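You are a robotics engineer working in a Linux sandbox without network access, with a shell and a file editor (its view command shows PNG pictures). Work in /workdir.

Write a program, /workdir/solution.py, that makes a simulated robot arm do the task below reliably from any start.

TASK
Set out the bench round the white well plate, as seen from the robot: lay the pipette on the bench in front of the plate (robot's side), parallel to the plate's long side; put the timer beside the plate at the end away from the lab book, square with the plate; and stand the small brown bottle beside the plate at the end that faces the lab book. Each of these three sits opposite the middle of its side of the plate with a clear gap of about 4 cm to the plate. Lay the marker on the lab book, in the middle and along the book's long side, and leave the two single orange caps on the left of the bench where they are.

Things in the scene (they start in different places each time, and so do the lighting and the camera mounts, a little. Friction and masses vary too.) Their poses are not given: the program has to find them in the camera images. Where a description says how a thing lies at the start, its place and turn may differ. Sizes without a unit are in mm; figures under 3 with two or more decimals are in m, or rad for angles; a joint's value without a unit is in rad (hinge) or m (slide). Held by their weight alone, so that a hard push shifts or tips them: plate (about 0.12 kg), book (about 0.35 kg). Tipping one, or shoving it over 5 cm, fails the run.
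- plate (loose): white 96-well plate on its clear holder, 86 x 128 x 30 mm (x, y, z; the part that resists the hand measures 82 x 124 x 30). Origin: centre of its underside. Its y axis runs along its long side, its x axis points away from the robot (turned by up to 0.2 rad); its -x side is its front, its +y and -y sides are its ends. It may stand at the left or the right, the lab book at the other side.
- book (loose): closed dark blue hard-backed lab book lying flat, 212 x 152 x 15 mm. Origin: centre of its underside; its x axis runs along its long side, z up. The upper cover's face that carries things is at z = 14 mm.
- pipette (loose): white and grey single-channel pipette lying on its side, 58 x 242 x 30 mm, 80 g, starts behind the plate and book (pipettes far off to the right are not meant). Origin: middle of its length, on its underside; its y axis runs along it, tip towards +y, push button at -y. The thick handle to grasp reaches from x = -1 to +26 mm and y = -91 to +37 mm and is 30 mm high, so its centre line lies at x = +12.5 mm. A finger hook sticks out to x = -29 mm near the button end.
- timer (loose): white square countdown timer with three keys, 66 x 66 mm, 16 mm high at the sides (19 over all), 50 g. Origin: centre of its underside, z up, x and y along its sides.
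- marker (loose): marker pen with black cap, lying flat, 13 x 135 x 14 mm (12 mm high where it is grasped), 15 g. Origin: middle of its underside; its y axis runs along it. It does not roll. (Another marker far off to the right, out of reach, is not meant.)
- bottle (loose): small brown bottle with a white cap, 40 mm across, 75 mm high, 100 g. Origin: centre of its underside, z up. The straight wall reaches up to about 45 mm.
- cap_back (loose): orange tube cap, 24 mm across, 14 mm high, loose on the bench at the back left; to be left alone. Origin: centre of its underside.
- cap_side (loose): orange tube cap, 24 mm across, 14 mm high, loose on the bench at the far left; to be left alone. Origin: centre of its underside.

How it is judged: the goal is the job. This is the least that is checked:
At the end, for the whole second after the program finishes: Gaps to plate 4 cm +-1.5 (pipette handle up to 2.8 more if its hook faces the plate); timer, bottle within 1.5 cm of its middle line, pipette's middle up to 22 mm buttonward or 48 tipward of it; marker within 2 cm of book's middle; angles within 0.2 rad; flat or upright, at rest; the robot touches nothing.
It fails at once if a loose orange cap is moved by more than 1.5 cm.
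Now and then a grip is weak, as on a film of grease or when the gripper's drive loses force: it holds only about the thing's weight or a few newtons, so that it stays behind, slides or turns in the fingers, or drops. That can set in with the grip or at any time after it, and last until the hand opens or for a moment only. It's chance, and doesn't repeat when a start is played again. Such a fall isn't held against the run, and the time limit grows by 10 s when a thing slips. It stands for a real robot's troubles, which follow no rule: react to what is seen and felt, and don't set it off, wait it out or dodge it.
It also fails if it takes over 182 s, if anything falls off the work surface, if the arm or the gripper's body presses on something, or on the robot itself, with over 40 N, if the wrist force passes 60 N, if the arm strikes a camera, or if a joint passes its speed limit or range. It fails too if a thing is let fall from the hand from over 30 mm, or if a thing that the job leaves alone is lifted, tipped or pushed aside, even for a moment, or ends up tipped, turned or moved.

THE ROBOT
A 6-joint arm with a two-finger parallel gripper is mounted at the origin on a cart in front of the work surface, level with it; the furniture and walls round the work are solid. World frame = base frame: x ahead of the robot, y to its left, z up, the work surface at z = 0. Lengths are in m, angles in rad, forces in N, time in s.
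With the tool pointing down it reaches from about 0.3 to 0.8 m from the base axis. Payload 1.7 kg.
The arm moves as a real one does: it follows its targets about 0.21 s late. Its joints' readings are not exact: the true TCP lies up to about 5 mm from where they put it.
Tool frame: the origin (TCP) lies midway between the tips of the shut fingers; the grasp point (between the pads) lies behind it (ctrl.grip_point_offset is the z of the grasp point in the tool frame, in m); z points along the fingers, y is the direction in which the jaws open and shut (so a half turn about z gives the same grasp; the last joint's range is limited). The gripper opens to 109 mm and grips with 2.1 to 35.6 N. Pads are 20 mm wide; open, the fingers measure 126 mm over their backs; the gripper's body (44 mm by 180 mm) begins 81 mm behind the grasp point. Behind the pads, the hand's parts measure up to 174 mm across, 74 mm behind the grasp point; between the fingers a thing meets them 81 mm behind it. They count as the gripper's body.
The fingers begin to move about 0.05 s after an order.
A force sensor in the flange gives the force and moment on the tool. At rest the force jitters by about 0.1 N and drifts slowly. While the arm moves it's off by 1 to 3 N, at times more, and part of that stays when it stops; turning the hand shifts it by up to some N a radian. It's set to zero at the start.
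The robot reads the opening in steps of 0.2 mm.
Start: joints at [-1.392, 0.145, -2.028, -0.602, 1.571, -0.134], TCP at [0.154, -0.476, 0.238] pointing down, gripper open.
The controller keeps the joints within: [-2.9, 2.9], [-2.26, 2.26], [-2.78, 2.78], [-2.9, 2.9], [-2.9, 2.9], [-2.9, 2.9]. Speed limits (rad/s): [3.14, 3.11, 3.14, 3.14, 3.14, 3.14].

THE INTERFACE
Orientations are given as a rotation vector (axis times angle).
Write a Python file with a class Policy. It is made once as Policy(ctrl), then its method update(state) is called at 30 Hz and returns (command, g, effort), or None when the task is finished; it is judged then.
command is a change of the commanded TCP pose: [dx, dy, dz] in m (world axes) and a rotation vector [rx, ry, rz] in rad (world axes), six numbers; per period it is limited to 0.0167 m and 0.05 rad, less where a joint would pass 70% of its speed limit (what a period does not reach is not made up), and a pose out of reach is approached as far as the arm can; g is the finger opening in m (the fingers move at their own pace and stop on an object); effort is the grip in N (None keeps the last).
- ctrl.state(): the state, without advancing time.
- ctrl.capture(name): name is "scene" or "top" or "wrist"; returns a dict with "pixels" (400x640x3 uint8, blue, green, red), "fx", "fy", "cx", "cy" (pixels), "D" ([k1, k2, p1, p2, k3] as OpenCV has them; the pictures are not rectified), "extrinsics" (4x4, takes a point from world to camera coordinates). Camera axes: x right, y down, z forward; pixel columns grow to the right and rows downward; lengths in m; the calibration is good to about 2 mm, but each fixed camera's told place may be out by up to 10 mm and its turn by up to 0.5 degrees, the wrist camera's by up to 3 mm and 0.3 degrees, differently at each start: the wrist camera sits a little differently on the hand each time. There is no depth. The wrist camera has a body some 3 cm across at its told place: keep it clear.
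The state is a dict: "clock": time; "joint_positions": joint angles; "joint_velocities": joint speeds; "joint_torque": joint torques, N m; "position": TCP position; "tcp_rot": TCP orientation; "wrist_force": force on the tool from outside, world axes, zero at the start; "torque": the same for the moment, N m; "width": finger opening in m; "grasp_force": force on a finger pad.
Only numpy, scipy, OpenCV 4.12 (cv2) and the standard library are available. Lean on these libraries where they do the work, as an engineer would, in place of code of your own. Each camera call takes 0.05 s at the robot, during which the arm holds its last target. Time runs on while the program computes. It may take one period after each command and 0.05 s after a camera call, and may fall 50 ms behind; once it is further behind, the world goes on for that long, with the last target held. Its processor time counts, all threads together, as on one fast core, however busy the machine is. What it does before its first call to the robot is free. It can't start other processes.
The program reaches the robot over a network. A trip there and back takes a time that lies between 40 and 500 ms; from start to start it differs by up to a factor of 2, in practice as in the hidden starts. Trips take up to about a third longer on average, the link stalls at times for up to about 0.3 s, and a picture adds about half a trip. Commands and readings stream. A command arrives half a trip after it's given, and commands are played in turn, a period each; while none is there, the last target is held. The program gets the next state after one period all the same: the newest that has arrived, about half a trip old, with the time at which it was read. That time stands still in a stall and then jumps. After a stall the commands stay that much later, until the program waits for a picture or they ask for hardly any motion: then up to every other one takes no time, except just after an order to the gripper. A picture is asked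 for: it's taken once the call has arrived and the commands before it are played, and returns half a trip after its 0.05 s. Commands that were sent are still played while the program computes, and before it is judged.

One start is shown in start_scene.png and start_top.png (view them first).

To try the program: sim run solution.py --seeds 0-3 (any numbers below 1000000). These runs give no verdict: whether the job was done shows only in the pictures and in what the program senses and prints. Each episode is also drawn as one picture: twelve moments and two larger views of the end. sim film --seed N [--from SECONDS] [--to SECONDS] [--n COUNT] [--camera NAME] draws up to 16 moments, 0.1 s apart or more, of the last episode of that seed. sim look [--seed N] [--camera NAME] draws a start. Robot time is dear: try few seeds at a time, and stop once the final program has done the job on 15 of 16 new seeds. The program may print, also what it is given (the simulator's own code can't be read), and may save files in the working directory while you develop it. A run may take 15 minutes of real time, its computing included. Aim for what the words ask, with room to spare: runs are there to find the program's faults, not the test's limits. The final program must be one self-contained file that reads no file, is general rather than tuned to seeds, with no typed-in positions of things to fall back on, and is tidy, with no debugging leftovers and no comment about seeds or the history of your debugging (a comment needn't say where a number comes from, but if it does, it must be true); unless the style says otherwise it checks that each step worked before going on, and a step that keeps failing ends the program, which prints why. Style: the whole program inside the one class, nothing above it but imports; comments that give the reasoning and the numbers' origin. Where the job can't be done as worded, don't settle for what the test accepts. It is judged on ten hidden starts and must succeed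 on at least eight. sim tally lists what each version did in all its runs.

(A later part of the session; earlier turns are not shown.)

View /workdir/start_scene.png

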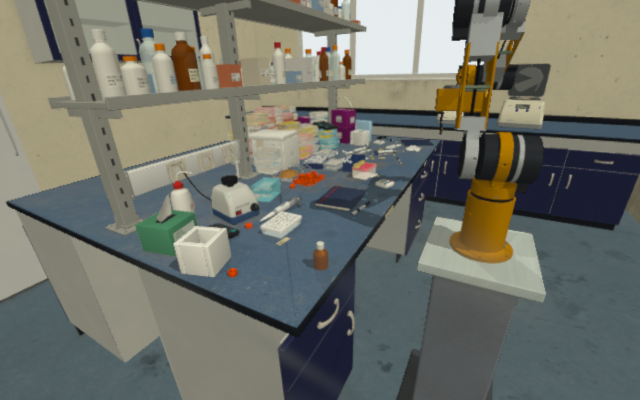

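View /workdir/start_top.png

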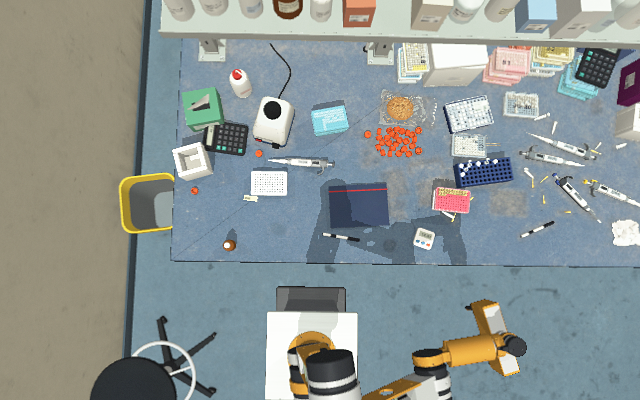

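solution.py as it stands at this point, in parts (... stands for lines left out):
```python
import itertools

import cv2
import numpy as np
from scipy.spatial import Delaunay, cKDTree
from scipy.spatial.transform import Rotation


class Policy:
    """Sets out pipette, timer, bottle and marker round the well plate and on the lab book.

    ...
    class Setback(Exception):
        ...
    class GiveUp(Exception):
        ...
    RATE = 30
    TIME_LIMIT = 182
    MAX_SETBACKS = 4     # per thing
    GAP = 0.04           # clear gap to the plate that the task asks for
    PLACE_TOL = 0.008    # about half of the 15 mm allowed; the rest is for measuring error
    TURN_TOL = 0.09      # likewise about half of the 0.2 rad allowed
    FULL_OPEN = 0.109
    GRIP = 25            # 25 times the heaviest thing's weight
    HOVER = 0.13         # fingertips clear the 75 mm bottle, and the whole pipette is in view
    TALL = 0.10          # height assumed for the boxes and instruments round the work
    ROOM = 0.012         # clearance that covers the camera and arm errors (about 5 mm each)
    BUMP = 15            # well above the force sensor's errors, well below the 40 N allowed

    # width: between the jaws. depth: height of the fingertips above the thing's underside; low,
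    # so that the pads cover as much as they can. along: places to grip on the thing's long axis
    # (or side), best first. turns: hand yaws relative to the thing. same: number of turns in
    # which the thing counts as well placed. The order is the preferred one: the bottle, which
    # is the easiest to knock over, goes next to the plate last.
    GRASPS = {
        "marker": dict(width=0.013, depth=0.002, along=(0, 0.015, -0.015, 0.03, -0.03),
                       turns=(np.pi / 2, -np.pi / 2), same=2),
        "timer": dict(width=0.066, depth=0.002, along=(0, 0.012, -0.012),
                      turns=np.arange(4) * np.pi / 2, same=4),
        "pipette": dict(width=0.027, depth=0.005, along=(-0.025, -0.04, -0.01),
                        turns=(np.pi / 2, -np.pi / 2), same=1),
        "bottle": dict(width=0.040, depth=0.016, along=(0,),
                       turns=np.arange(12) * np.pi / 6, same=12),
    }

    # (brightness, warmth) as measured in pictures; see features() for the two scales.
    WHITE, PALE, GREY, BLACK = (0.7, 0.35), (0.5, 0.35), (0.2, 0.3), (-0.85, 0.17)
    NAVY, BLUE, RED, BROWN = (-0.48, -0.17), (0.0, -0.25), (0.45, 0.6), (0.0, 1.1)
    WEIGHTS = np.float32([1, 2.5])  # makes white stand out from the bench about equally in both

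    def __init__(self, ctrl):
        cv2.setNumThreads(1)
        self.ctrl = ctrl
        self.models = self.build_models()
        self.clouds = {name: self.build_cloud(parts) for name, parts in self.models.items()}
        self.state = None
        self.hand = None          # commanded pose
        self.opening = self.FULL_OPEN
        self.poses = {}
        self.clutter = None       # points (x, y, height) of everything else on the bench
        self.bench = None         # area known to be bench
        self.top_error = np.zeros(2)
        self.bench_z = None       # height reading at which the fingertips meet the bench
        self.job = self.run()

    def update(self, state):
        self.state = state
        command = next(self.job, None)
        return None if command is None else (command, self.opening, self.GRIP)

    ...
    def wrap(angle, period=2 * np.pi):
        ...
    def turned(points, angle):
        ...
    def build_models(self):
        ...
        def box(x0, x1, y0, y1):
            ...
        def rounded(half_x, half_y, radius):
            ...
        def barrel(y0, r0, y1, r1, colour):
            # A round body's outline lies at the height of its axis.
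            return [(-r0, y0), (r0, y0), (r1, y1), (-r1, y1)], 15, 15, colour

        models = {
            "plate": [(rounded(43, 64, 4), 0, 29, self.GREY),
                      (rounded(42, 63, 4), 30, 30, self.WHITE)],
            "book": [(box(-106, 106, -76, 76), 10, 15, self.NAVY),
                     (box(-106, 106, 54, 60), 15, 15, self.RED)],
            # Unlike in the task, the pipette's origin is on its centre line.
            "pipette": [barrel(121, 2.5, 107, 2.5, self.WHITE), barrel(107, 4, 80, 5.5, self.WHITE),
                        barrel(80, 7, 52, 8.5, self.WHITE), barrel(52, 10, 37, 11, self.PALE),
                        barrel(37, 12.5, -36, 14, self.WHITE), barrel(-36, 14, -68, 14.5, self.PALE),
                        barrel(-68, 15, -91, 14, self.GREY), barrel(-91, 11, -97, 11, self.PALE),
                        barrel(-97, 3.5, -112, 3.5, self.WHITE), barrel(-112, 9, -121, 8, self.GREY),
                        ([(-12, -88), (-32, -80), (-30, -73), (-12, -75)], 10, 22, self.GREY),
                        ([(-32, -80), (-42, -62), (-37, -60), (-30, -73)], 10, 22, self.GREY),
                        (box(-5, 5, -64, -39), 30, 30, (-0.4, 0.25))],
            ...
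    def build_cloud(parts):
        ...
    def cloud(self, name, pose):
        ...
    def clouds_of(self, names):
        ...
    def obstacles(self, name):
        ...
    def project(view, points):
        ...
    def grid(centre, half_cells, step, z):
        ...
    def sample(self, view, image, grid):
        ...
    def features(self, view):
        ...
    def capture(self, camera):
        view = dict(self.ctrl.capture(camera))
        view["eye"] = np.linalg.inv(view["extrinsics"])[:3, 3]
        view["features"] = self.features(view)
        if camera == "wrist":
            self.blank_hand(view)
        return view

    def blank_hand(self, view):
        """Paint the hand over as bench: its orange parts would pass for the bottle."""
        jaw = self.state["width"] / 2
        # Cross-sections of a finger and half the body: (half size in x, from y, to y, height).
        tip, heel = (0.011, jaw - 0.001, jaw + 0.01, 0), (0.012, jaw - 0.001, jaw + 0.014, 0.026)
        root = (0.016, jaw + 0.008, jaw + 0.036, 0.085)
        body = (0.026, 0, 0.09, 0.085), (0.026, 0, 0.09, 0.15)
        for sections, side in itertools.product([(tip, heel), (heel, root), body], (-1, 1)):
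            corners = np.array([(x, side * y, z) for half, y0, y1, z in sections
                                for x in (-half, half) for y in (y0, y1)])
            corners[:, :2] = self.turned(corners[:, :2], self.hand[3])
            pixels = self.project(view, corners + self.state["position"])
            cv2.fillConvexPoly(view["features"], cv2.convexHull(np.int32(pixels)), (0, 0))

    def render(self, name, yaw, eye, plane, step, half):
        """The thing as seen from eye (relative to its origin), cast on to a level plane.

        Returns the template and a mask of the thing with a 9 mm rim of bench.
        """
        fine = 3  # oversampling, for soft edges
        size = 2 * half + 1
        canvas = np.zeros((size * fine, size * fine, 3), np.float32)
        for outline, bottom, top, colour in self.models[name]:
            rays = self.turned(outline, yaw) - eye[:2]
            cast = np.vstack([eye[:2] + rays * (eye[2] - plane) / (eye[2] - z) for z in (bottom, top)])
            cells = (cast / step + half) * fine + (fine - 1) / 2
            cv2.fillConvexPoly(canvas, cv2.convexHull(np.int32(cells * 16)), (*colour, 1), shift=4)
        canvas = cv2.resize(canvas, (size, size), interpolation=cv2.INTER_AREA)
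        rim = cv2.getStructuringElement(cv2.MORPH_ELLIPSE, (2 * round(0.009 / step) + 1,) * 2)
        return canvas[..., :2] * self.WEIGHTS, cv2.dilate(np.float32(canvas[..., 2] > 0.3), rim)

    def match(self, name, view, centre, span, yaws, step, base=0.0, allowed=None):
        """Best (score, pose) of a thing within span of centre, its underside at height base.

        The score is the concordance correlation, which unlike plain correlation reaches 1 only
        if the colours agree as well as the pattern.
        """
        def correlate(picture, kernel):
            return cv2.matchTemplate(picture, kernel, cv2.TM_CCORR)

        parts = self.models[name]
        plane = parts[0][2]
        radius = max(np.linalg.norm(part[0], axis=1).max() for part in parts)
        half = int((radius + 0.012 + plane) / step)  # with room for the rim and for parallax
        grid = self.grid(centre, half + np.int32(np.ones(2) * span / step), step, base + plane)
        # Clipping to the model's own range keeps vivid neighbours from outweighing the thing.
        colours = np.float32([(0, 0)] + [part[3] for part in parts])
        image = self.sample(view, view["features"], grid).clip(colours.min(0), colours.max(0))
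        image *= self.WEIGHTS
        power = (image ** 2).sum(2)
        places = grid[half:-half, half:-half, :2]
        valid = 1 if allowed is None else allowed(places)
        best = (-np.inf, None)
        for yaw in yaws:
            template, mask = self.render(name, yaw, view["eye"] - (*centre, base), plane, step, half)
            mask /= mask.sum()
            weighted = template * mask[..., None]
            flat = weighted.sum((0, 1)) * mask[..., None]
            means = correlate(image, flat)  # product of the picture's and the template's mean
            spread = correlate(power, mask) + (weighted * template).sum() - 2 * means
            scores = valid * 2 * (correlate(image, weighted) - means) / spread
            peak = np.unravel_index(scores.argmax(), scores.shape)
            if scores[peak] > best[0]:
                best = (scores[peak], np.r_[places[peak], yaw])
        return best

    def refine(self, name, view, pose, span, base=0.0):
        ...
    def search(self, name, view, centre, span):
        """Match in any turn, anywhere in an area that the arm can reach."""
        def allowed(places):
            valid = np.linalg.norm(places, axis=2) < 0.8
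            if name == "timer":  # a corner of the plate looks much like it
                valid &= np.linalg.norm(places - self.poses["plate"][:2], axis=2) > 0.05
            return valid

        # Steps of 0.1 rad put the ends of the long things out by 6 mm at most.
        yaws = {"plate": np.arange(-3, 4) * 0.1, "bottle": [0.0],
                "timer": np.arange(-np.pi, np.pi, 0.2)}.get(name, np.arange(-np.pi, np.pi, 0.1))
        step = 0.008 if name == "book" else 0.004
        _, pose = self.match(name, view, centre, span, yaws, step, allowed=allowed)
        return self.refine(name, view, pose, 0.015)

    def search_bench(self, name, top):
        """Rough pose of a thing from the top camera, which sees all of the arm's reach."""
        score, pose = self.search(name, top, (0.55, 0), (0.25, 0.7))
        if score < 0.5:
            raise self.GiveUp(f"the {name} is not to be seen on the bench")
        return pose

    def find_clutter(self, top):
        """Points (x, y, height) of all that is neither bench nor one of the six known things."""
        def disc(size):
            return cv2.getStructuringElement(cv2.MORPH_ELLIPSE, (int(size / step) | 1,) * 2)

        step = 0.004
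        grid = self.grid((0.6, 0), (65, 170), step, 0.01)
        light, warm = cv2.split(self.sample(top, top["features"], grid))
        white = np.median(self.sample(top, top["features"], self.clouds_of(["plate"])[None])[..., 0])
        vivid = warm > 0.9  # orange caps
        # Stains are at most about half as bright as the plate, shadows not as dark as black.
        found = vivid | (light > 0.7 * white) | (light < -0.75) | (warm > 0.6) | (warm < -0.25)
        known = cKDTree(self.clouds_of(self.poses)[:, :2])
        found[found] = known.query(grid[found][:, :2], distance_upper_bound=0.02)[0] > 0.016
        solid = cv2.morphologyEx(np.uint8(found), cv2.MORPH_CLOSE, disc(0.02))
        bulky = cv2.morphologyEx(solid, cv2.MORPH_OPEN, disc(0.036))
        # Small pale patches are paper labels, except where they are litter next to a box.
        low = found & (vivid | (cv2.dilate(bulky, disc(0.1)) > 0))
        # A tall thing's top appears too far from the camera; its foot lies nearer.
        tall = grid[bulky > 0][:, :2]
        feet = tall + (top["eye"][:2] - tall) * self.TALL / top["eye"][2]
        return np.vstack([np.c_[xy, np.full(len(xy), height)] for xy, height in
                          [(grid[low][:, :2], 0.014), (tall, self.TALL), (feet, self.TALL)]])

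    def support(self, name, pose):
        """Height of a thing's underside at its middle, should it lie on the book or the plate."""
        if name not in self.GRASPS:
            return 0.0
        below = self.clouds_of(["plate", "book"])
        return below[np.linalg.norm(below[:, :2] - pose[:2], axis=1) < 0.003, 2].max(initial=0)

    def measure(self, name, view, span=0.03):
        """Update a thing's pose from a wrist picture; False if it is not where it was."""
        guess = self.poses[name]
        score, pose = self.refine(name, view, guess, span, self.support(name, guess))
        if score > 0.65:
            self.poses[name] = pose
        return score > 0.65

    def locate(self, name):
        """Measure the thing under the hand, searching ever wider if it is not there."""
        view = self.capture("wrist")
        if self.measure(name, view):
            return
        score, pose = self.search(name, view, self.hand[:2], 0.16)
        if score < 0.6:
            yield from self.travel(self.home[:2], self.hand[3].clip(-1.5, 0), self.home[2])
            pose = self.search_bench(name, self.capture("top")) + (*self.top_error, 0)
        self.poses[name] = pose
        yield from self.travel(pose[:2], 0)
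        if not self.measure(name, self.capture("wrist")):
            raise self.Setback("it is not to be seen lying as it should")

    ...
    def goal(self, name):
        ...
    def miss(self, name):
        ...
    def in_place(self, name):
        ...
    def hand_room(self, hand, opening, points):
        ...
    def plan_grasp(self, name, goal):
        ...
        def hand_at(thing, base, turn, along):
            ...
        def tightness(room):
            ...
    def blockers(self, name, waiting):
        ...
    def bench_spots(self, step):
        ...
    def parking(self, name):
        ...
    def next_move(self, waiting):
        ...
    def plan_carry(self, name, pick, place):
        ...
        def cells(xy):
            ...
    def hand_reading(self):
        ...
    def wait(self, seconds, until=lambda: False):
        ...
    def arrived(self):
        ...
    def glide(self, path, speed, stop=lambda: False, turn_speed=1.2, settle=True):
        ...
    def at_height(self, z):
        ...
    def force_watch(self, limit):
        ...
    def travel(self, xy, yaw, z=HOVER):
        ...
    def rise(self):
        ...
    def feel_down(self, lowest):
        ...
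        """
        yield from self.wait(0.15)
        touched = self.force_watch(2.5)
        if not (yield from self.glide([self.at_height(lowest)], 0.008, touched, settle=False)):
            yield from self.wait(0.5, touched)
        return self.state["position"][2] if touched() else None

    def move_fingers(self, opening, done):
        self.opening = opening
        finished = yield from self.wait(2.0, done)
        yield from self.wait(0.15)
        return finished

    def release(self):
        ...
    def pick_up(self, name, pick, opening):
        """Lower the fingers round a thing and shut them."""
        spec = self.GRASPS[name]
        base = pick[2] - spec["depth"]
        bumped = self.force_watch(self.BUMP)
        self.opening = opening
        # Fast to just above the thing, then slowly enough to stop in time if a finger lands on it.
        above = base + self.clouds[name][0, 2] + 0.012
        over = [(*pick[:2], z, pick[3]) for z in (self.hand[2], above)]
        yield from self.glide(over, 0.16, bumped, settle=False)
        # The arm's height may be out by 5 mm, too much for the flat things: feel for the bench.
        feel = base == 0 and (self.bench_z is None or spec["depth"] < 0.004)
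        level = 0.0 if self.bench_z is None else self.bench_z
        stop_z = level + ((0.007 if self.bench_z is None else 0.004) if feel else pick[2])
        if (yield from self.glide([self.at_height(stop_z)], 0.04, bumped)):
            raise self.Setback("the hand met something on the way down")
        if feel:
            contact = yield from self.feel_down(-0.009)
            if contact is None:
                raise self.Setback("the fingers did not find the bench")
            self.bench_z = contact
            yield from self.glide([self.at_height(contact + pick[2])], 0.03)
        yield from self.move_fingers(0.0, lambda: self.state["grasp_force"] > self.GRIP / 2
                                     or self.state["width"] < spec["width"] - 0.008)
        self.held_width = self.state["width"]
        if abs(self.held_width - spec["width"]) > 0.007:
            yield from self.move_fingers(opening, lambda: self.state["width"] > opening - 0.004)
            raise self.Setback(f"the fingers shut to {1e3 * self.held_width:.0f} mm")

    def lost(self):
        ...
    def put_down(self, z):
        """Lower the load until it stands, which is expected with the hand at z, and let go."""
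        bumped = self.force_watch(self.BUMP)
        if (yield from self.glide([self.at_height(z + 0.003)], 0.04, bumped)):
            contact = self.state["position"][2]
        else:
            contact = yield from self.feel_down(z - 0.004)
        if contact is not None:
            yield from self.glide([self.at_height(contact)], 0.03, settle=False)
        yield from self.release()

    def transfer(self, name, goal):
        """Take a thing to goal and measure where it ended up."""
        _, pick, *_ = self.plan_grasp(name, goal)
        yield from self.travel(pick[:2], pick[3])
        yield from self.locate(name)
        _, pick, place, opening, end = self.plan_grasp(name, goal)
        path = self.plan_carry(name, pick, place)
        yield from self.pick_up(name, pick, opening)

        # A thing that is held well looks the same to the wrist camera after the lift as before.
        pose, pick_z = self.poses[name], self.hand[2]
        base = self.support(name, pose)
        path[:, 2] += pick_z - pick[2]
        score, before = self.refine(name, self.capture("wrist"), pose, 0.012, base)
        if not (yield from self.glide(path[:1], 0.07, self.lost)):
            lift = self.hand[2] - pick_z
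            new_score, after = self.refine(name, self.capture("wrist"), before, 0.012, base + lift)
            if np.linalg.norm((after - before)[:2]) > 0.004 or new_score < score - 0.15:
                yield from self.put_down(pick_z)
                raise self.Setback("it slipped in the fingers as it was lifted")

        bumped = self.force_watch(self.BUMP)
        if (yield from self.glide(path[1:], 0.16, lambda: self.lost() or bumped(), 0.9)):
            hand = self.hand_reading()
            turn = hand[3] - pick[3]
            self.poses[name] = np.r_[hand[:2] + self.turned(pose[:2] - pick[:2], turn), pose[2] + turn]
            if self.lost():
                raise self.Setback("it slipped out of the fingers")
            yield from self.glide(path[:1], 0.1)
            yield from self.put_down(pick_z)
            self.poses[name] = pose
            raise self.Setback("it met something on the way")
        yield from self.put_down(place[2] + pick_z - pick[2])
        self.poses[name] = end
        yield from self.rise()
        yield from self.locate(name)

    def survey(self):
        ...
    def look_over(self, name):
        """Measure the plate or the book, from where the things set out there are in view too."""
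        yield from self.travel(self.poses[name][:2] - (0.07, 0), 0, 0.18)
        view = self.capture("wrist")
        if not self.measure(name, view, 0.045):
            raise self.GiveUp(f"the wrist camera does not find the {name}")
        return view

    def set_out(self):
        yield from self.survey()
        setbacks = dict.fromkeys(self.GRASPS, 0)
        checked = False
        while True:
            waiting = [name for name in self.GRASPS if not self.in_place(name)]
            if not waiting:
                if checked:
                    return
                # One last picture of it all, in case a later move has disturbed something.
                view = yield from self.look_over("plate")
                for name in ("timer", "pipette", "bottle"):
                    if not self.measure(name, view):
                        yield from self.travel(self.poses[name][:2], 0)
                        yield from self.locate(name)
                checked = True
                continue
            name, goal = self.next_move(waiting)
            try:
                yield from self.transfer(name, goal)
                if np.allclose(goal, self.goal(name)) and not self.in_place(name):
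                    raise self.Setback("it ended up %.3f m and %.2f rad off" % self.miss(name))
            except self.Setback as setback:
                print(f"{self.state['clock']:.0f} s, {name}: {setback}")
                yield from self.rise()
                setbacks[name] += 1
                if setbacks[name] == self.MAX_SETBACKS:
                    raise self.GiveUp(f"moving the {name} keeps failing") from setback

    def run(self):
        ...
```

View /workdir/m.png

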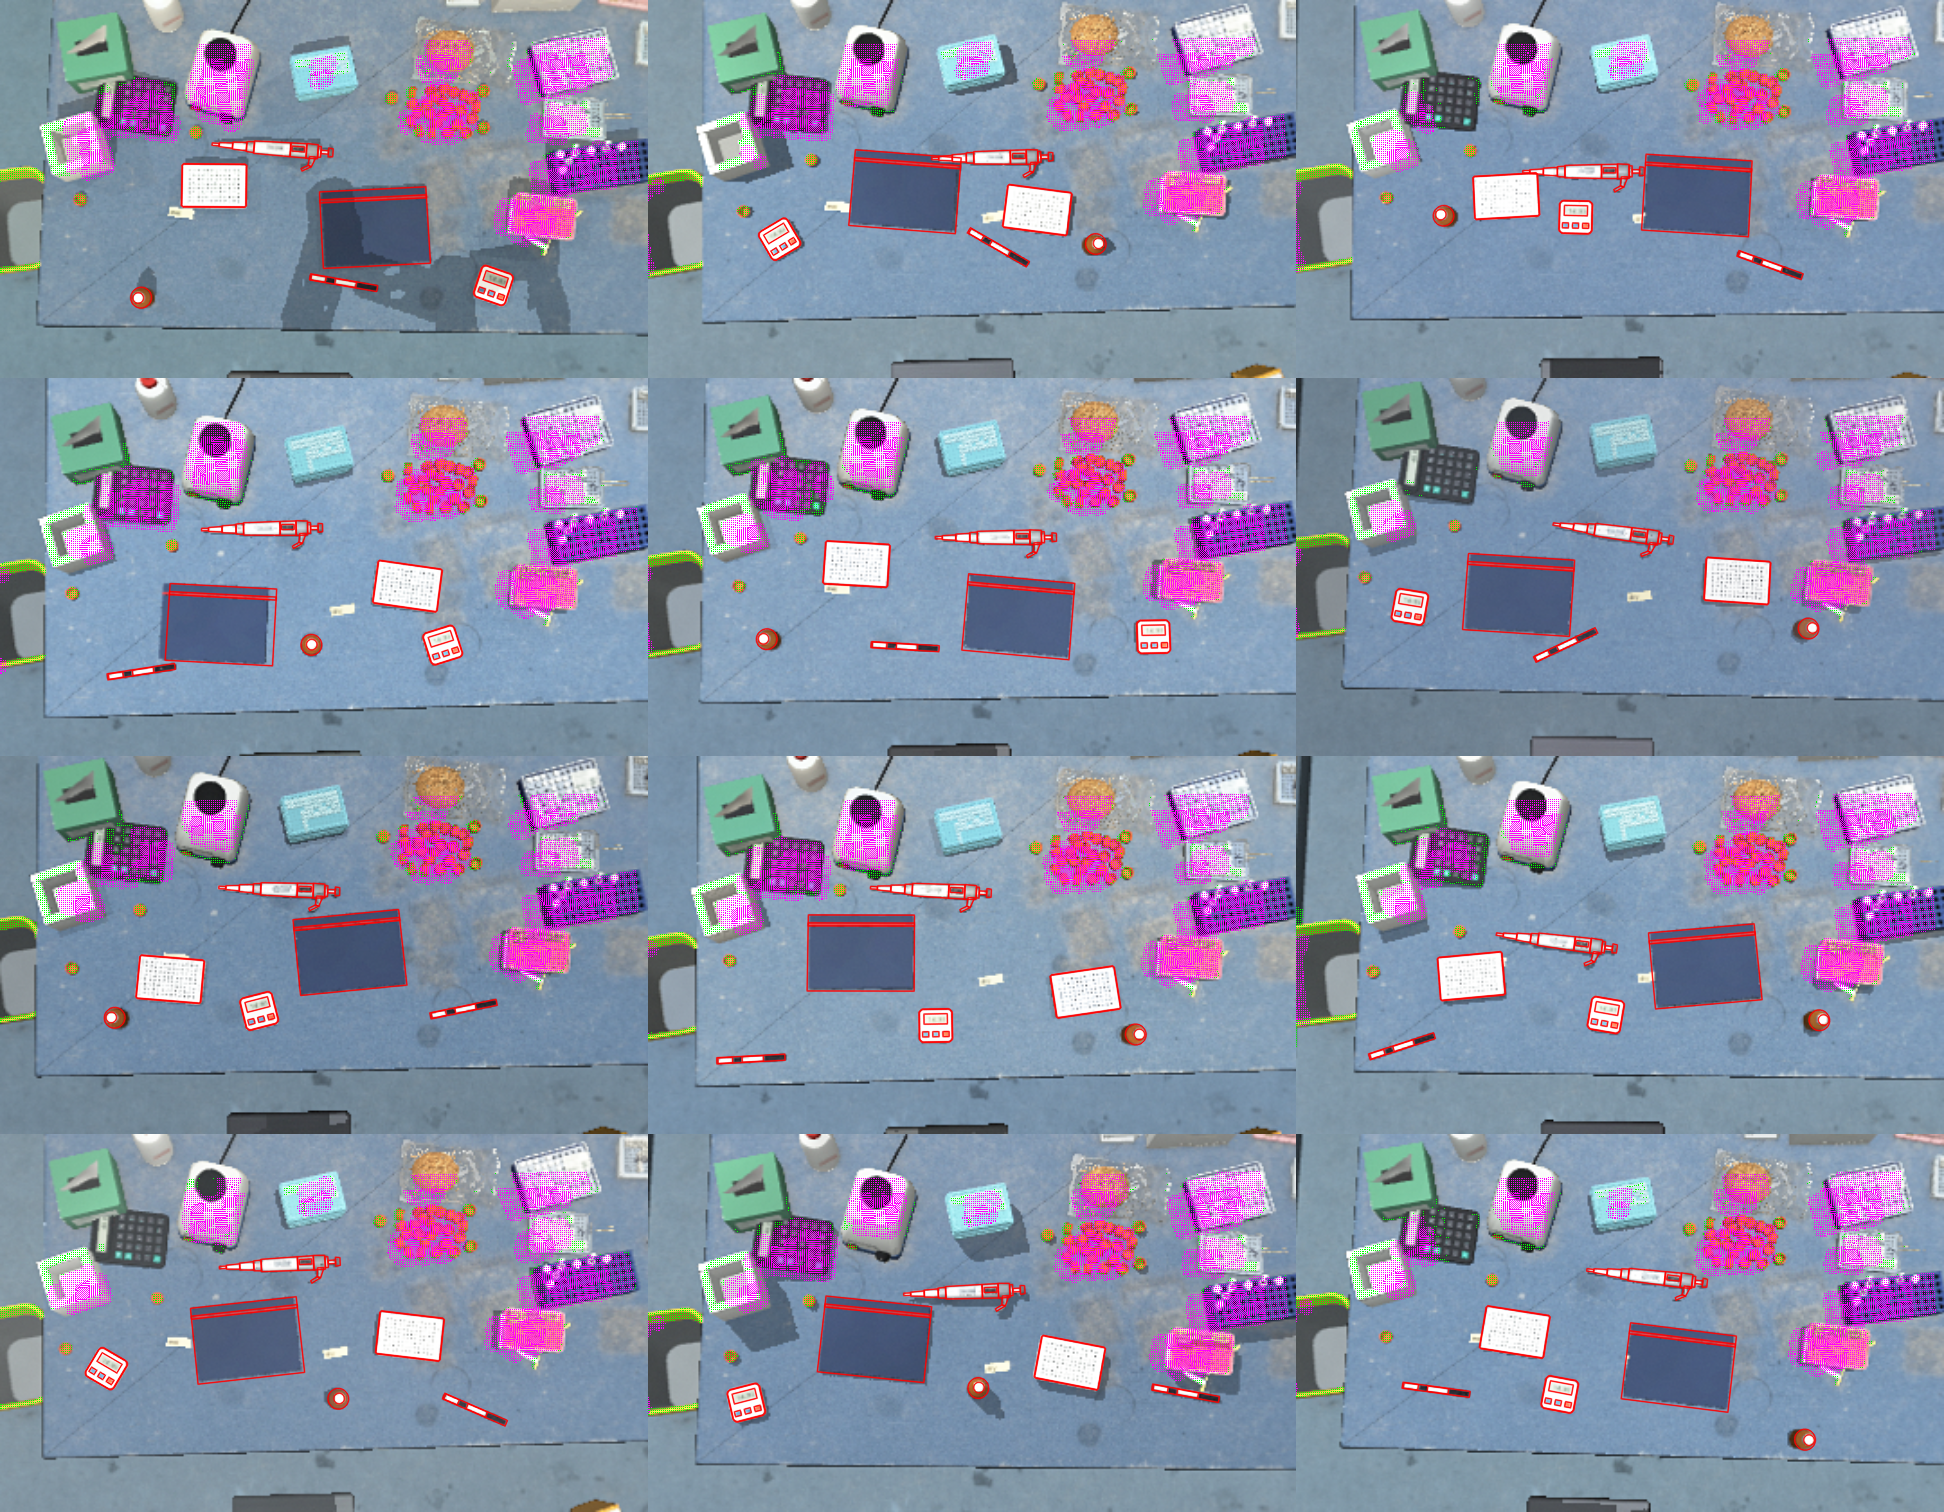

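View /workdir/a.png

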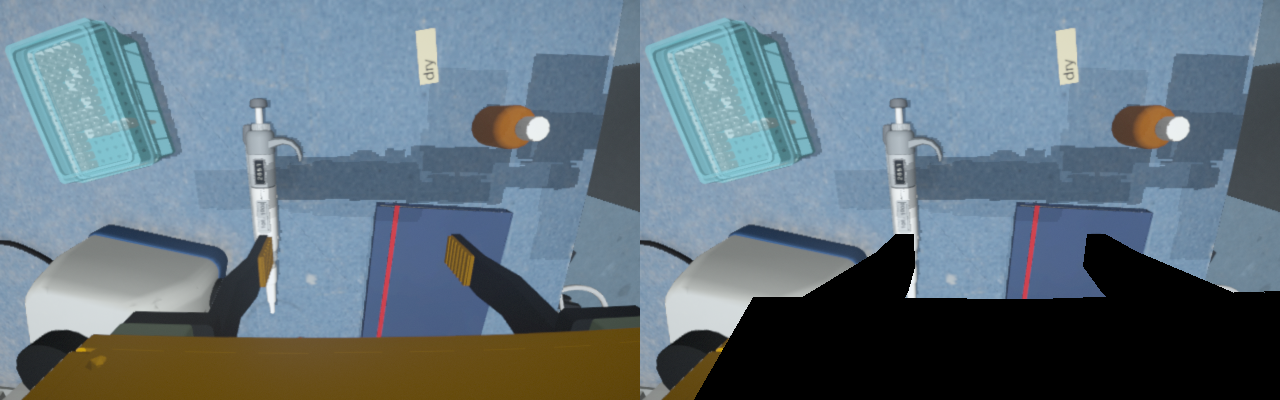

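```bash
cd /workdir; cat > ed.py <<'E'
def ed(*pairs):
    s=open('solution.py').read()
    for a,b in pairs:
        assert s.count(a)==1,(s.count(a),a)
        s=s.replace(a,b)
    open('solution.py','w').write(s)
E
python3 - <<'E'
from ed import ed
ed(('''    WEIGHTS = np.float32([1, 2.5])  # makes white stand out from the bench about equally in both
''','''    # From above, white stands out about equally in both. Under the hand there is often a shadow.
    WEIGHTS = {"top": np.float32([1, 2.5]), "wrist": np.float32([0.6, 2.5])}
'''),
('(-0.4, 0.25))],','(0.0, 0.25))],'),
('''        view["features"] = self.features(view)
''','''        view["features"] = self.features(view)
        view["weights"] = self.WEIGHTS[camera]
'''),
('canvas[..., :2] * self.WEIGHTS,','canvas[..., :2],'),
('image *= self.WEIGHTS','image *= view["weights"]'),
('''            mask /= mask.sum()
''','''            template, mask = template * view["weights"], mask / mask.sum()
'''),
('body = (0.026, 0, 0.09, 0.085), (0.026, 0, 0.09, 0.15)','body = (0.021, 0, 0.09, 0.088), (0.022, 0, 0.09, 0.15)'),
('''step = 0.008 if name == "book" else 0.004''','''step = 0.006 if name == "book" else 0.004'''),
('return self.refine(name, view, pose, 0.015)','return self.refine(name, view, pose, 0.03, self.support(name, pose))'),
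('''        bulky = cv2.morph''','''        for outline in cv2.findContours(solid, cv2.RETR_EXTERNAL, cv2.CHAIN_APPROX_SIMPLE)[0]:
            cv2.fillPoly(solid, [outline], 1)  # an open box shows only its rim
        bulky = cv2.morph'''),
('self.grid((0.6, 0), (65, 170), step, 0.01)','self.grid((0.6, 0), (70, 170), step, 0.01)'),
('''    def measure(self, name, view, span=0.03):''','''    def measure(self, name, view, least_score, span=0.03):'''),
('''        if score > 0.65:
            self.poses[name] = pose
        return score > 0.65
''','''        if score > least_score:
            self.poses[name] = pose
        return score > least_score
'''),
('''        if self.measure(name, view):
            return
        score, pose = self.search(name, view, self.hand[:2], 0.16)
        if score < 0.6:
''','''        if self.measure(name, view, self.SURE):
            return
        score, pose = self.search(name, view, self.hand[:2], 0.16)
        if score < self.LIKELY:
'''),
('''        yield from self.travel(pose[:2], 0)
        if not self.measure(name, self.capture("wrist")):
            raise self.Setback("it is not to be seen lying as it should")
''','''        if np.linalg.norm(pose[:2] - self.hand[:2]) > 0.06:
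            yield from self.travel(pose[:2], 0)
            if not self.measure(name, self.capture("wrist"), self.LIKELY):
                raise self.Setback("it is not to be seen lying as it should")
'''),
('if score < 0.5:','if score < self.LIKELY:'),
('self.measure(name, view, 0.045)','self.measure(name, view, self.LIKELY, 0.045)'),
('if not self.measure(name, view):','if not self.measure(name, view, self.SURE):'),
('''    def __init__(self, ctrl):''','''    # True matches score about 0.8 to 0.95, and less where a thing is shaded or partly hidden.
    SURE, LIKELY = 0.72, 0.55

    def __init__(self, ctrl):'''),
)
E
python3 t1.py | grep -A5 -E '^pipette|plate 0' | cut -c1-90 | head -60
cat > wrap.txt <<'E'

import pickle, time, os
np.set_printoptions(precision=3, suppress=True, linewidth=220)
_P = Policy
class Policy(_P):
    def __init__(s, c):
        super().__init__(c); s.log=[]; s.views=[]; s.msgs=[]; s.fits=[]
    def say(s,*a): s.msgs.append('%.1f '%s.state['clock']+' '.join(str(x) for x in a))
    def update(s, st):
        try:
            r = super().update(st)
        except Exception:
            s.dump(); raise
        s.log.append(np.r_[st['clock'],st['position'],s.hand,st['wrist_force'],st['width'],st['grasp_force'],s.opening,st['torque'],st['joint_positions']])
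        if r is None or len(s.log)%600==0: s.dump(r is None)
        return r
    def dump(s,full=True):
        k='%04d'%(s.views[0]['extrinsics'][0,3]*1e6%10000)
        if full or len(s.log)==600: print('log',k)
        open('d/r%s.txt'%k,'w').write('\n'.join(s.msgs)+'\n')
        if full: pickle.dump((np.array(s.log),s.views,s.fits),open('d/r%s.pkl'%k,'wb'))
    def capture(s,c):
        v=super().capture(c); v['n']=len(s.views); s.views.append(dict({k:x for k,x in v.items() if k!='features'},st=s.state,hand=s.hand)); return v
    def refine(s,name,view,pose,span,base=0.0):
        r=super().refine(name,view,pose,span,base); s.say('  fit',name,'v%d'%view['n'],'%.2f'%r[0],r[1],'d',r[1]-pose,'base %.3f'%base); s.fits.append((view['n'],name,r,base)); return r
    def transfer(s,n,g):
        s.say('TRANSFER',n,g); yield from super().transfer(n,g); s.say('  miss',np.array(s.miss(n)))
    def plan_grasp(s,n,g):
        r=super().plan_grasp(n,g); s.lastplan=r; return r
    def plan_carry(s,*a):
        t=time.process_time(); r=super().plan_carry(*a); s.say('  plan room %.3f'%s.lastplan[0],*s.lastplan[1:3],'%.3f'%s.lastplan[3],'via',r[1],'%.2fs'%(time.process_time()-t)); return r
    def feel_down(s,l):
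        r=yield from super().feel_down(l); s.say('  feel %.4f'%l,r and round(r,4),'w %.4f'%s.state['width']); return r
E
cat > go.sh <<'E'
cat solution.py wrap.txt > dev.py; sim run dev.py --seeds $1
E
time sh go.sh 3; cat d/r*.txt
```

```text
plate 0.86 book 0.85 pipette 0.88 timer 0.92 bottle 0.92 marker 0.82  3.3834698109999994
plate 0.89 book 0.82 pipette 0.81 timer 0.92 bottle 0.89 marker 0.90  3.261012408
plate 0.93 book 0.84 pipette 0.81 timer 0.94 bottle 0.90 marker 0.92  3.0365516560000003
plate 0.84 book 0.90 pipette 0.86 timer 0.92 bottle 0.95 marker 0.89  3.2103024420000015
plate 0.77 book 0.88 pipette 0.82 timer 0.90 bottle 0.85 marker 0.88  3.0499293650000023
plate 0.87 book 0.87 pipette 0.85 timer 0.93 bottle 0.80 marker 0.89  3.2593573619999994
plate 0.90 book 0.89 pipette 0.88 timer 0.95 bottle 0.90 marker 0.91  3.2001991730000015
plate 0.77 book 0.90 pipette 0.82 timer 0.90 bottle 0.88 marker 0.88  3.1171202939999993
plate 0.92 book 0.85 pipette 0.86 timer 0.93 bottle 0.88 marker 0.90  3.1001422039999973
plate 0.86 book 0.85 pipette 0.84 timer 0.93 bottle 0.88 marker 0.88  3.1071470949999984
plate 0.92 book 0.90 pipette 0.86 timer 0.94 bottle 0.93 marker 0.84  3.0731573280000006
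plate 0.92 book 0.85 pipette 0.84 timer 0.94 bottle 0.88 marker 0.91  3.1558007160000017
plate [0.565 0.182 0.038]
     0.92 [0.559 0.199 0.05 ] [189.  86.] 0.14
     0.91 [0.562 0.195 0.05 ] [441.  86.] 0.14
     0.84 [0.56  0.194 0.062] [353. 206.] 0.13
book [ 0.564 -0.205 -1.654]
--
pipette [ 0.614  0.024 -0.004]
     0.83 [0.614 0.038 0.008] [477. 170.] 0.20
     0.76 [0.612 0.038 0.008] [367. 198.] 0.20
     0.81 [0.613 0.039 0.008] [331. 169.] 0.21
     0.80 [ 0.613  0.041 -0.004] [185. 121.] 0.21
timer [ 0.521  0.042 -0.054]
--
pipette [ 0.648 -0.088 -0.018]
     0.84 [ 0.637 -0.085  0.006] [473. 167.] 0.18
     0.56 [ 0.639 -0.073  0.006] [297.  54.] 0.19
timer [0.495 0.351 0.52 ]
     0.96 [0.479 0.349 0.52 ] [300. 145.] 0.06
bottle [ 0.463 -0.282  0.   ]
--
pipette [ 0.678  0.069 -0.016]
     0.87 [0.687 0.075 0.01 ] [448. 118.] 0.19
     0.86 [0.685 0.074 0.01 ] [326. 138.] 0.19
     0.64 [0.684 0.073 0.01 ] [273. 209.] 0.18
     0.79 [ 0.683  0.076 -0.002] [133. 165.] 0.18
timer [ 0.433 -0.279  0.27 ]
seed 3: stopped at 14.53 s: the force at the wrist passed 60 N (14.53 s, 3.12 s of it while the program computed)
  peaks (forces smoothed over 0.04 s; joint_speed as a share of its limit): {'wrist_N': 61.0, 'joint_speed': 0.49}
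seed 3 drawn, picture: /workdir/pics/film_6_3.png
1 run

real	0m23.529s
user	0m0.038s
sys	0m0.008s
cat: 'd/r*.txt': No such file or directory
```

```bash
cd /workdir; sim film --seed 3 --from 11.5 --to 14.5 --n 8 --camera wrist; cat solution.py > p2.py; cat >> p2.py <<'E'
_P=Policy
class Policy(_P):
    def set_out(s):
        np.set_printoptions(precision=2,suppress=True,linewidth=200)
        for xy,op in (((0.39,-0.12),.04),((0.39,0.3),.094),((0.68,-0.08),.04)):
            yield from s.travel(xy,0)
            s.opening=op
            yield from s.glide([s.at_height(0.03)],0.16)
            yield from s.glide([s.at_height(0.009)],0.04)
            yield from s.wait(.4)
            f0=s.state['wrist_force'][2];o=[]
            for z in np.arange(8,-8,-1):
                yield from s.glide([s.at_height(z/1e3)],0.02,settle=False)
                yield from s.wait(.7)
                f=s.state['wrist_force'][2]-f0;o.append((z,s.state['position'][2]*1e3,f))
                if f>14:break
            print(xy,op);print(np.array(o).T)
        raise s.GiveUp('x')
E
sim run p2.py --seeds 3
```

```text
picture: /workdir/pics/part_0_3.png
seed 3: ran (44.68 s)
  peaks (forces smoothed over 0.04 s; joint_speed as a share of its limit): {'wrist_N': 43.34, 'joint_speed': 0.31}
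  printed:
    (0.39, -0.12) 0.04
    [[ 8.    7.    6.    5.    4.    3.    2.    1.    0.   -1.  ]
     [ 8.85  7.84  6.84  5.84  4.85  3.84  2.85  1.84  0.84  0.55]
     [-0.17  0.04  0.03  0.14 -0.25  0.13  0.05  0.13 -0.27 19.77]]
    (0.39, 0.3) 0.094
    [[ 8.    7.    6.    5.    4.    3.    2.    1.    0.   -1.   -2.  ]
     [ 8.85  7.83  6.92  5.81  4.89  3.77  2.84  1.89  0.77  0.33  0.21]
     [ 0.39  0.02  0.18  0.38  0.36  0.32  0.44  0.02  0.11  8.11 31.69]]
    (0.68, -0.08) 0.04
    [[ 8.    7.    6.    5.    4.    3.    2.    1.    0.   -1.   -2.  ]
     [ 8.86  7.93  6.84  5.94  4.83  3.93  2.82  1.72  0.8   0.1   0.05]
     [-0.25  0.21 -0.02  0.24  0.34  0.03  0.48  0.15 -0.09  2.84 15.88]]
    Stopped: x
seed 3 drawn, picture: /workdir/pics/film_7_3.png
1 run
```

```bash
cd /workdir; python3 - <<'E'
from ed import ed
s=open('solution.py').read()
def between(a,b): return s[s.index(a):s.index(b)]
ed((between('    def feel_down','    def move_fingers'),'''    def feel_bench(self):
        """Creep down until the fingertips touch the bench, and note the height.

        Contact builds 25 N per mm and the answer comes over half a second late, hence 1.2 mm/s.
        """
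        yield from self.wait(0.4)
        touched = self.force_watch(2.5)
        if not (yield from self.glide([self.at_height(-0.008)], 0.0012, touched)):
            raise self.Setback("the fingers did not find the bench")
        self.bench_z = self.state["position"][2]
        self.bench_felt = True

'''),
('''        self.bench_z = None       # height reading at which the fingertips meet the bench
''','''        self.bench_z = 0.0        # height reading at which the fingertips meet the bench
        self.bench_felt = False
'''),
('''        self.poses = {}
''','''        self.effort = self.GRIP
        self.held_width = None
        self.poses = {}
'''),
('(command, self.opening, self.GRIP)','(command, self.opening, self.effort)'),
('''    HOVER = ''','''    SOFT_GRIP = 6        # lets a thing slide in the fingers rather than be pressed down hard
    HOVER = '''),
('width=0.013, depth=0.002','width=0.013, depth=0.0025'),('width=0.066, depth=0.002','width=0.066, depth=0.003'),
(between("        # The arm's height may be out","        yield from self.move_fingers(0.0"),'''        # The arm's height may be out by 5 mm, too much for the flat things: feel for the bench.
        feel = not self.bench_felt and pick[2] < 0.0055
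        z = 0.0045 if feel else self.bench_z + pick[2]
        if (yield from self.glide([self.at_height(z)], 0.04, bumped)):
            raise self.Setback("the hand met something on the way down")
        if feel:
            yield from self.feel_bench()
            yield from self.glide([self.at_height(self.bench_z + pick[2])], 0.03)
'''),
("        # Fast to just above the thing, then slowly enough to stop in time if a finger lands on it.\n","        # Fast to just above the thing, then slowly.\n"),
(between('        bumped = self.force_watch(self.BUMP)\n        if (yield from self.glide([self.at_height(z + 0.003)]','    def transfer'),'''        bumped = self.force_watch(self.BUMP + 2 * self.SOFT_GRIP)
        # The grip is eased for the last 20 mm, in case the thing hangs lower than it did.
        yield from self.glide([self.at_height(min(self.hand[2], z + 0.02))], 0.05, bumped)
        self.effort = self.SOFT_GRIP
        if (yield from self.glide([self.at_height(z)], 0.025, bumped)):
            yield from self.glide([self.at_height(self.state["position"][2])], 0.03)
        yield from self.wait(0.15)
        yield from self.release()
        self.effort = self.GRIP

'''),
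(between('    def support','    def measure'),'''    def support(self, name, pose):
        """Height of a thing's underside at its middle, should it lie or lean on book or plate."""
        if name not in self.GRASPS:
            return 0.0
        local, world = self.clouds[name][::4, :2], self.cloud(name, pose)[::4, :2]
        ground = np.zeros(len(local))
        for other in ("book", "plate"):
            x, y, yaw = self.poses[other]
            *half, height = self.clouds[other].max(0)
            # An overlap of under 6 mm is more likely a measuring error.
            ground[(np.abs(self.turned(world - (x, y), -yaw)) + 0.006 < half).all(1)] = height
        if name == "pipette":  # it rests on its handle; the ends are thinner
            ground -= np.interp(local[:, 1], (-0.1, -0.09, 0.037, 0.12), (0.007, 0, 0, 0.013))
            local = local - (0, self.GRASPS[name]["along"][0])
        # It settles in the lowest plane that is nowhere below the ground.
        return linprog((0, 0, 1), -np.c_[local, np.ones(len(local))], -ground, bounds=(-1, 1)).fun

'''),
('from scipy.spatial import','from scipy.optimize import linprog\nfrom scipy.spatial import'),
('path[:, 2] += pick_z - pick[2]','path[:, 2] += self.bench_z'),
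('place[2] + pick_z - pick[2]','self.bench_z + place[2]'),
)
w=open('wrap.txt').read()
w=w[:w.index('    def feel_down')]+'''    def feel_bench(s):
        yield from super().feel_bench(); s.say('  bench %.4f'%s.bench_z); print('bench %.1f'%(1e3*s.bench_z))
    def pick_up(s,*a):
        yield from super().pick_up(*a); s.say('  held %.4f'%s.held_width)
'''
w=w.replace("if r is None or len(s.log)%600==0: s.dump(r is None)","if r is None or (np.linalg.norm(st['wrist_force'])>30 or st['clock']>180) and not getattr(s,'dd',0): s.dd=r is not None; s.dump()\n        elif len(s.log)%60==0: s.dump(False)").replace("if full or len(s.log)==600","if len(s.log)==60")
open('wrap.txt','w').write(w)
E
time sh go.sh 3; cat d/r*.txt
```

```text
seed 3: ran (81.81 s, 3.96 s of it while the program computed)
  peaks (forces smoothed over 0.04 s; joint_speed as a share of its limit): {'wrist_N': 13.11, 'joint_speed': 0.49}
  printed:
    log 7423
    bench 0.2
    47 s, pipette: it slipped in the fingers as it was lifted
    58 s, pipette: it slipped in the fingers as it was lifted
    68 s, pipette: it slipped in the fingers as it was lifted
    79 s, pipette: it slipped in the fingers as it was lifted
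    Stopped: moving the pipette keeps failing
seed 3 drawn, picture: /workdir/pics/film_8_3.png
1 run
0.0   fit plate v0 0.94 [0.565 0.182 0.038] d [-0.001  0.002  0.038] base 0.000
0.0   fit book v0 0.86 [ 0.564 -0.205 -1.654] d [ 0.002  0.005 -0.012] base 0.000
0.0   fit pipette v0 0.82 [ 0.614  0.024 -0.004] d [0.    0.    0.038] base 0.000
0.0   fit timer v0 0.94 [ 0.521  0.042 -0.054] d [-0.001 -0.002 -0.112] base 0.000
0.0   fit bottle v0 0.92 [0.525 0.303 0.   ] d [-0.001  0.003  0.   ] base 0.000
0.0   fit marker v0 0.92 [ 0.421 -0.349 -0.368] d [-0.001 -0.001 -0.026] base 0.000
4.3   fit book v1 0.88 [ 0.563 -0.188 -1.63 ] d [-0.001  0.017  0.024] base 0.000
6.8   fit plate v2 0.91 [0.561 0.196 0.05 ] d [-0.004  0.014  0.012] base 0.000
6.8 TRANSFER marker [ 0.563 -0.188 -0.059]
9.5   fit marker v3 0.82 [ 0.422 -0.335 -0.356] d [ 0.003 -0.001  0.012] base 0.000
9.5   plan room 0.019 [ 0.422 -0.335  0.003  1.215] [ 0.563 -0.188  0.017  1.512] 0.041 via [ 0.492 -0.261  0.04   1.364] 0.02s
17.1   bench 0.0002
17.9   held 0.0116
17.9   fit marker v4 0.66 [ 0.423 -0.336 -0.356] d [ 0.001 -0.001  0.   ] base 0.000
19.4   fit marker v5 0.65 [ 0.423 -0.336 -0.33 ] d [0.    0.    0.026] base 0.037
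25.6   fit marker v6 0.69 [ 0.563 -0.188 -0.059] d [0. 0. 0.] base 0.015
25.6   fit marker v6 0.69 [ 0.563 -0.188 -0.054] d [ 0.     0.004 -0.012] base 0.015
25.6   miss [0.    0.005]
25.6 TRANSFER timer [0.49 0.   0.05]
27.8   fit timer v7 0.91 [ 0.518  0.055 -0.018] d [ 0.    -0.002  0.036] base 0.000
27.8   plan room 0.019 [0.518 0.055 0.003 1.553] [0.49  0.    0.003 1.621] 0.094 via [0.504 0.028 0.017 1.587] 0.02s
30.9   held 0.0658
30.9   fit timer v8 0.88 [ 0.518  0.055 -0.018] d [0. 0. 0.] base 0.000
32.0   fit timer v9 0.86 [ 0.519  0.055 -0.032] d [ 0.001  0.    -0.014] base 0.014
36.7   fit timer v10 0.90 [0.489 0.    0.038] d [-0.001  0.    -0.012] base 0.000
36.7   miss [0.339 0.012]
36.7 TRANSFER pipette [0.465 0.191 0.05 ]
38.3   fit pipette v11 0.79 [0.612 0.037 0.008] d [ 0.    -0.002  0.012] base 0.000
38.3   plan room 0.021 [0.612 0.013 0.005 1.579] [0.466 0.166 0.005 1.621] 0.055 via [0.539 0.089 0.057 1.6  ] 0.04s
41.8   held 0.0269
41.8   fit pipette v12 0.64 [0.613 0.051 0.032] d [0.001 0.013 0.024] base 0.000
43.5   fit pipette v13 0.61 [0.612 0.046 0.008] d [-0.001 -0.005 -0.024] base 0.052
48.6 TRANSFER pipette [0.465 0.191 0.05 ]
48.9   fit pipette v14 0.79 [0.612 0.037 0.008] d [0. 0. 0.] base 0.000
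48.9   plan room 0.021 [0.612 0.013 0.005 1.579] [0.466 0.166 0.005 1.621] 0.055 via [0.539 0.089 0.057 1.6  ] 0.03s
52.3   held 0.0269
52.3   fit pipette v15 0.64 [0.613 0.051 0.032] d [0.001 0.013 0.024] base 0.000
54.1   fit pipette v16 0.61 [0.613 0.045 0.032] d [ 0.    -0.006  0.   ] base 0.052
59.1 TRANSFER pipette [0.465 0.191 0.05 ]
59.4   fit pipette v17 0.78 [0.612 0.037 0.02 ] d [0.    0.    0.012] base 0.000
59.4   plan room 0.021 [0.612 0.013 0.005 1.591] [0.466 0.166 0.005 1.621] 0.055 via [0.539 0.089 0.057 1.606] 0.03s
62.8   held 0.0269
62.8   fit pipette v18 0.64 [0.613 0.05  0.032] d [0.001 0.012 0.012] base 0.000
64.5   fit pipette v19 0.61 [0.613 0.044 0.032] d [ 0.    -0.005  0.   ] base 0.052
69.7 TRANSFER pipette [0.465 0.191 0.05 ]
70.0   fit pipette v20 0.78 [0.612 0.037 0.02 ] d [0. 0. 0.] base 0.000
70.0   plan room 0.021 [0.612 0.013 0.005 1.591] [0.466 0.166 0.005 1.621] 0.055 via [0.539 0.089 0.057 1.606] 0.04s
73.4   held 0.0269
73.4   fit pipette v21 0.64 [0.613 0.05  0.032] d [0.001 0.012 0.012] base 0.000
75.2   fit pipette v22 0.60 [0.613 0.043 0.032] d [ 0.    -0.007  0.   ] base 0.052

real	1m11.878s
user	0m0.037s
sys	0m0.008s
```

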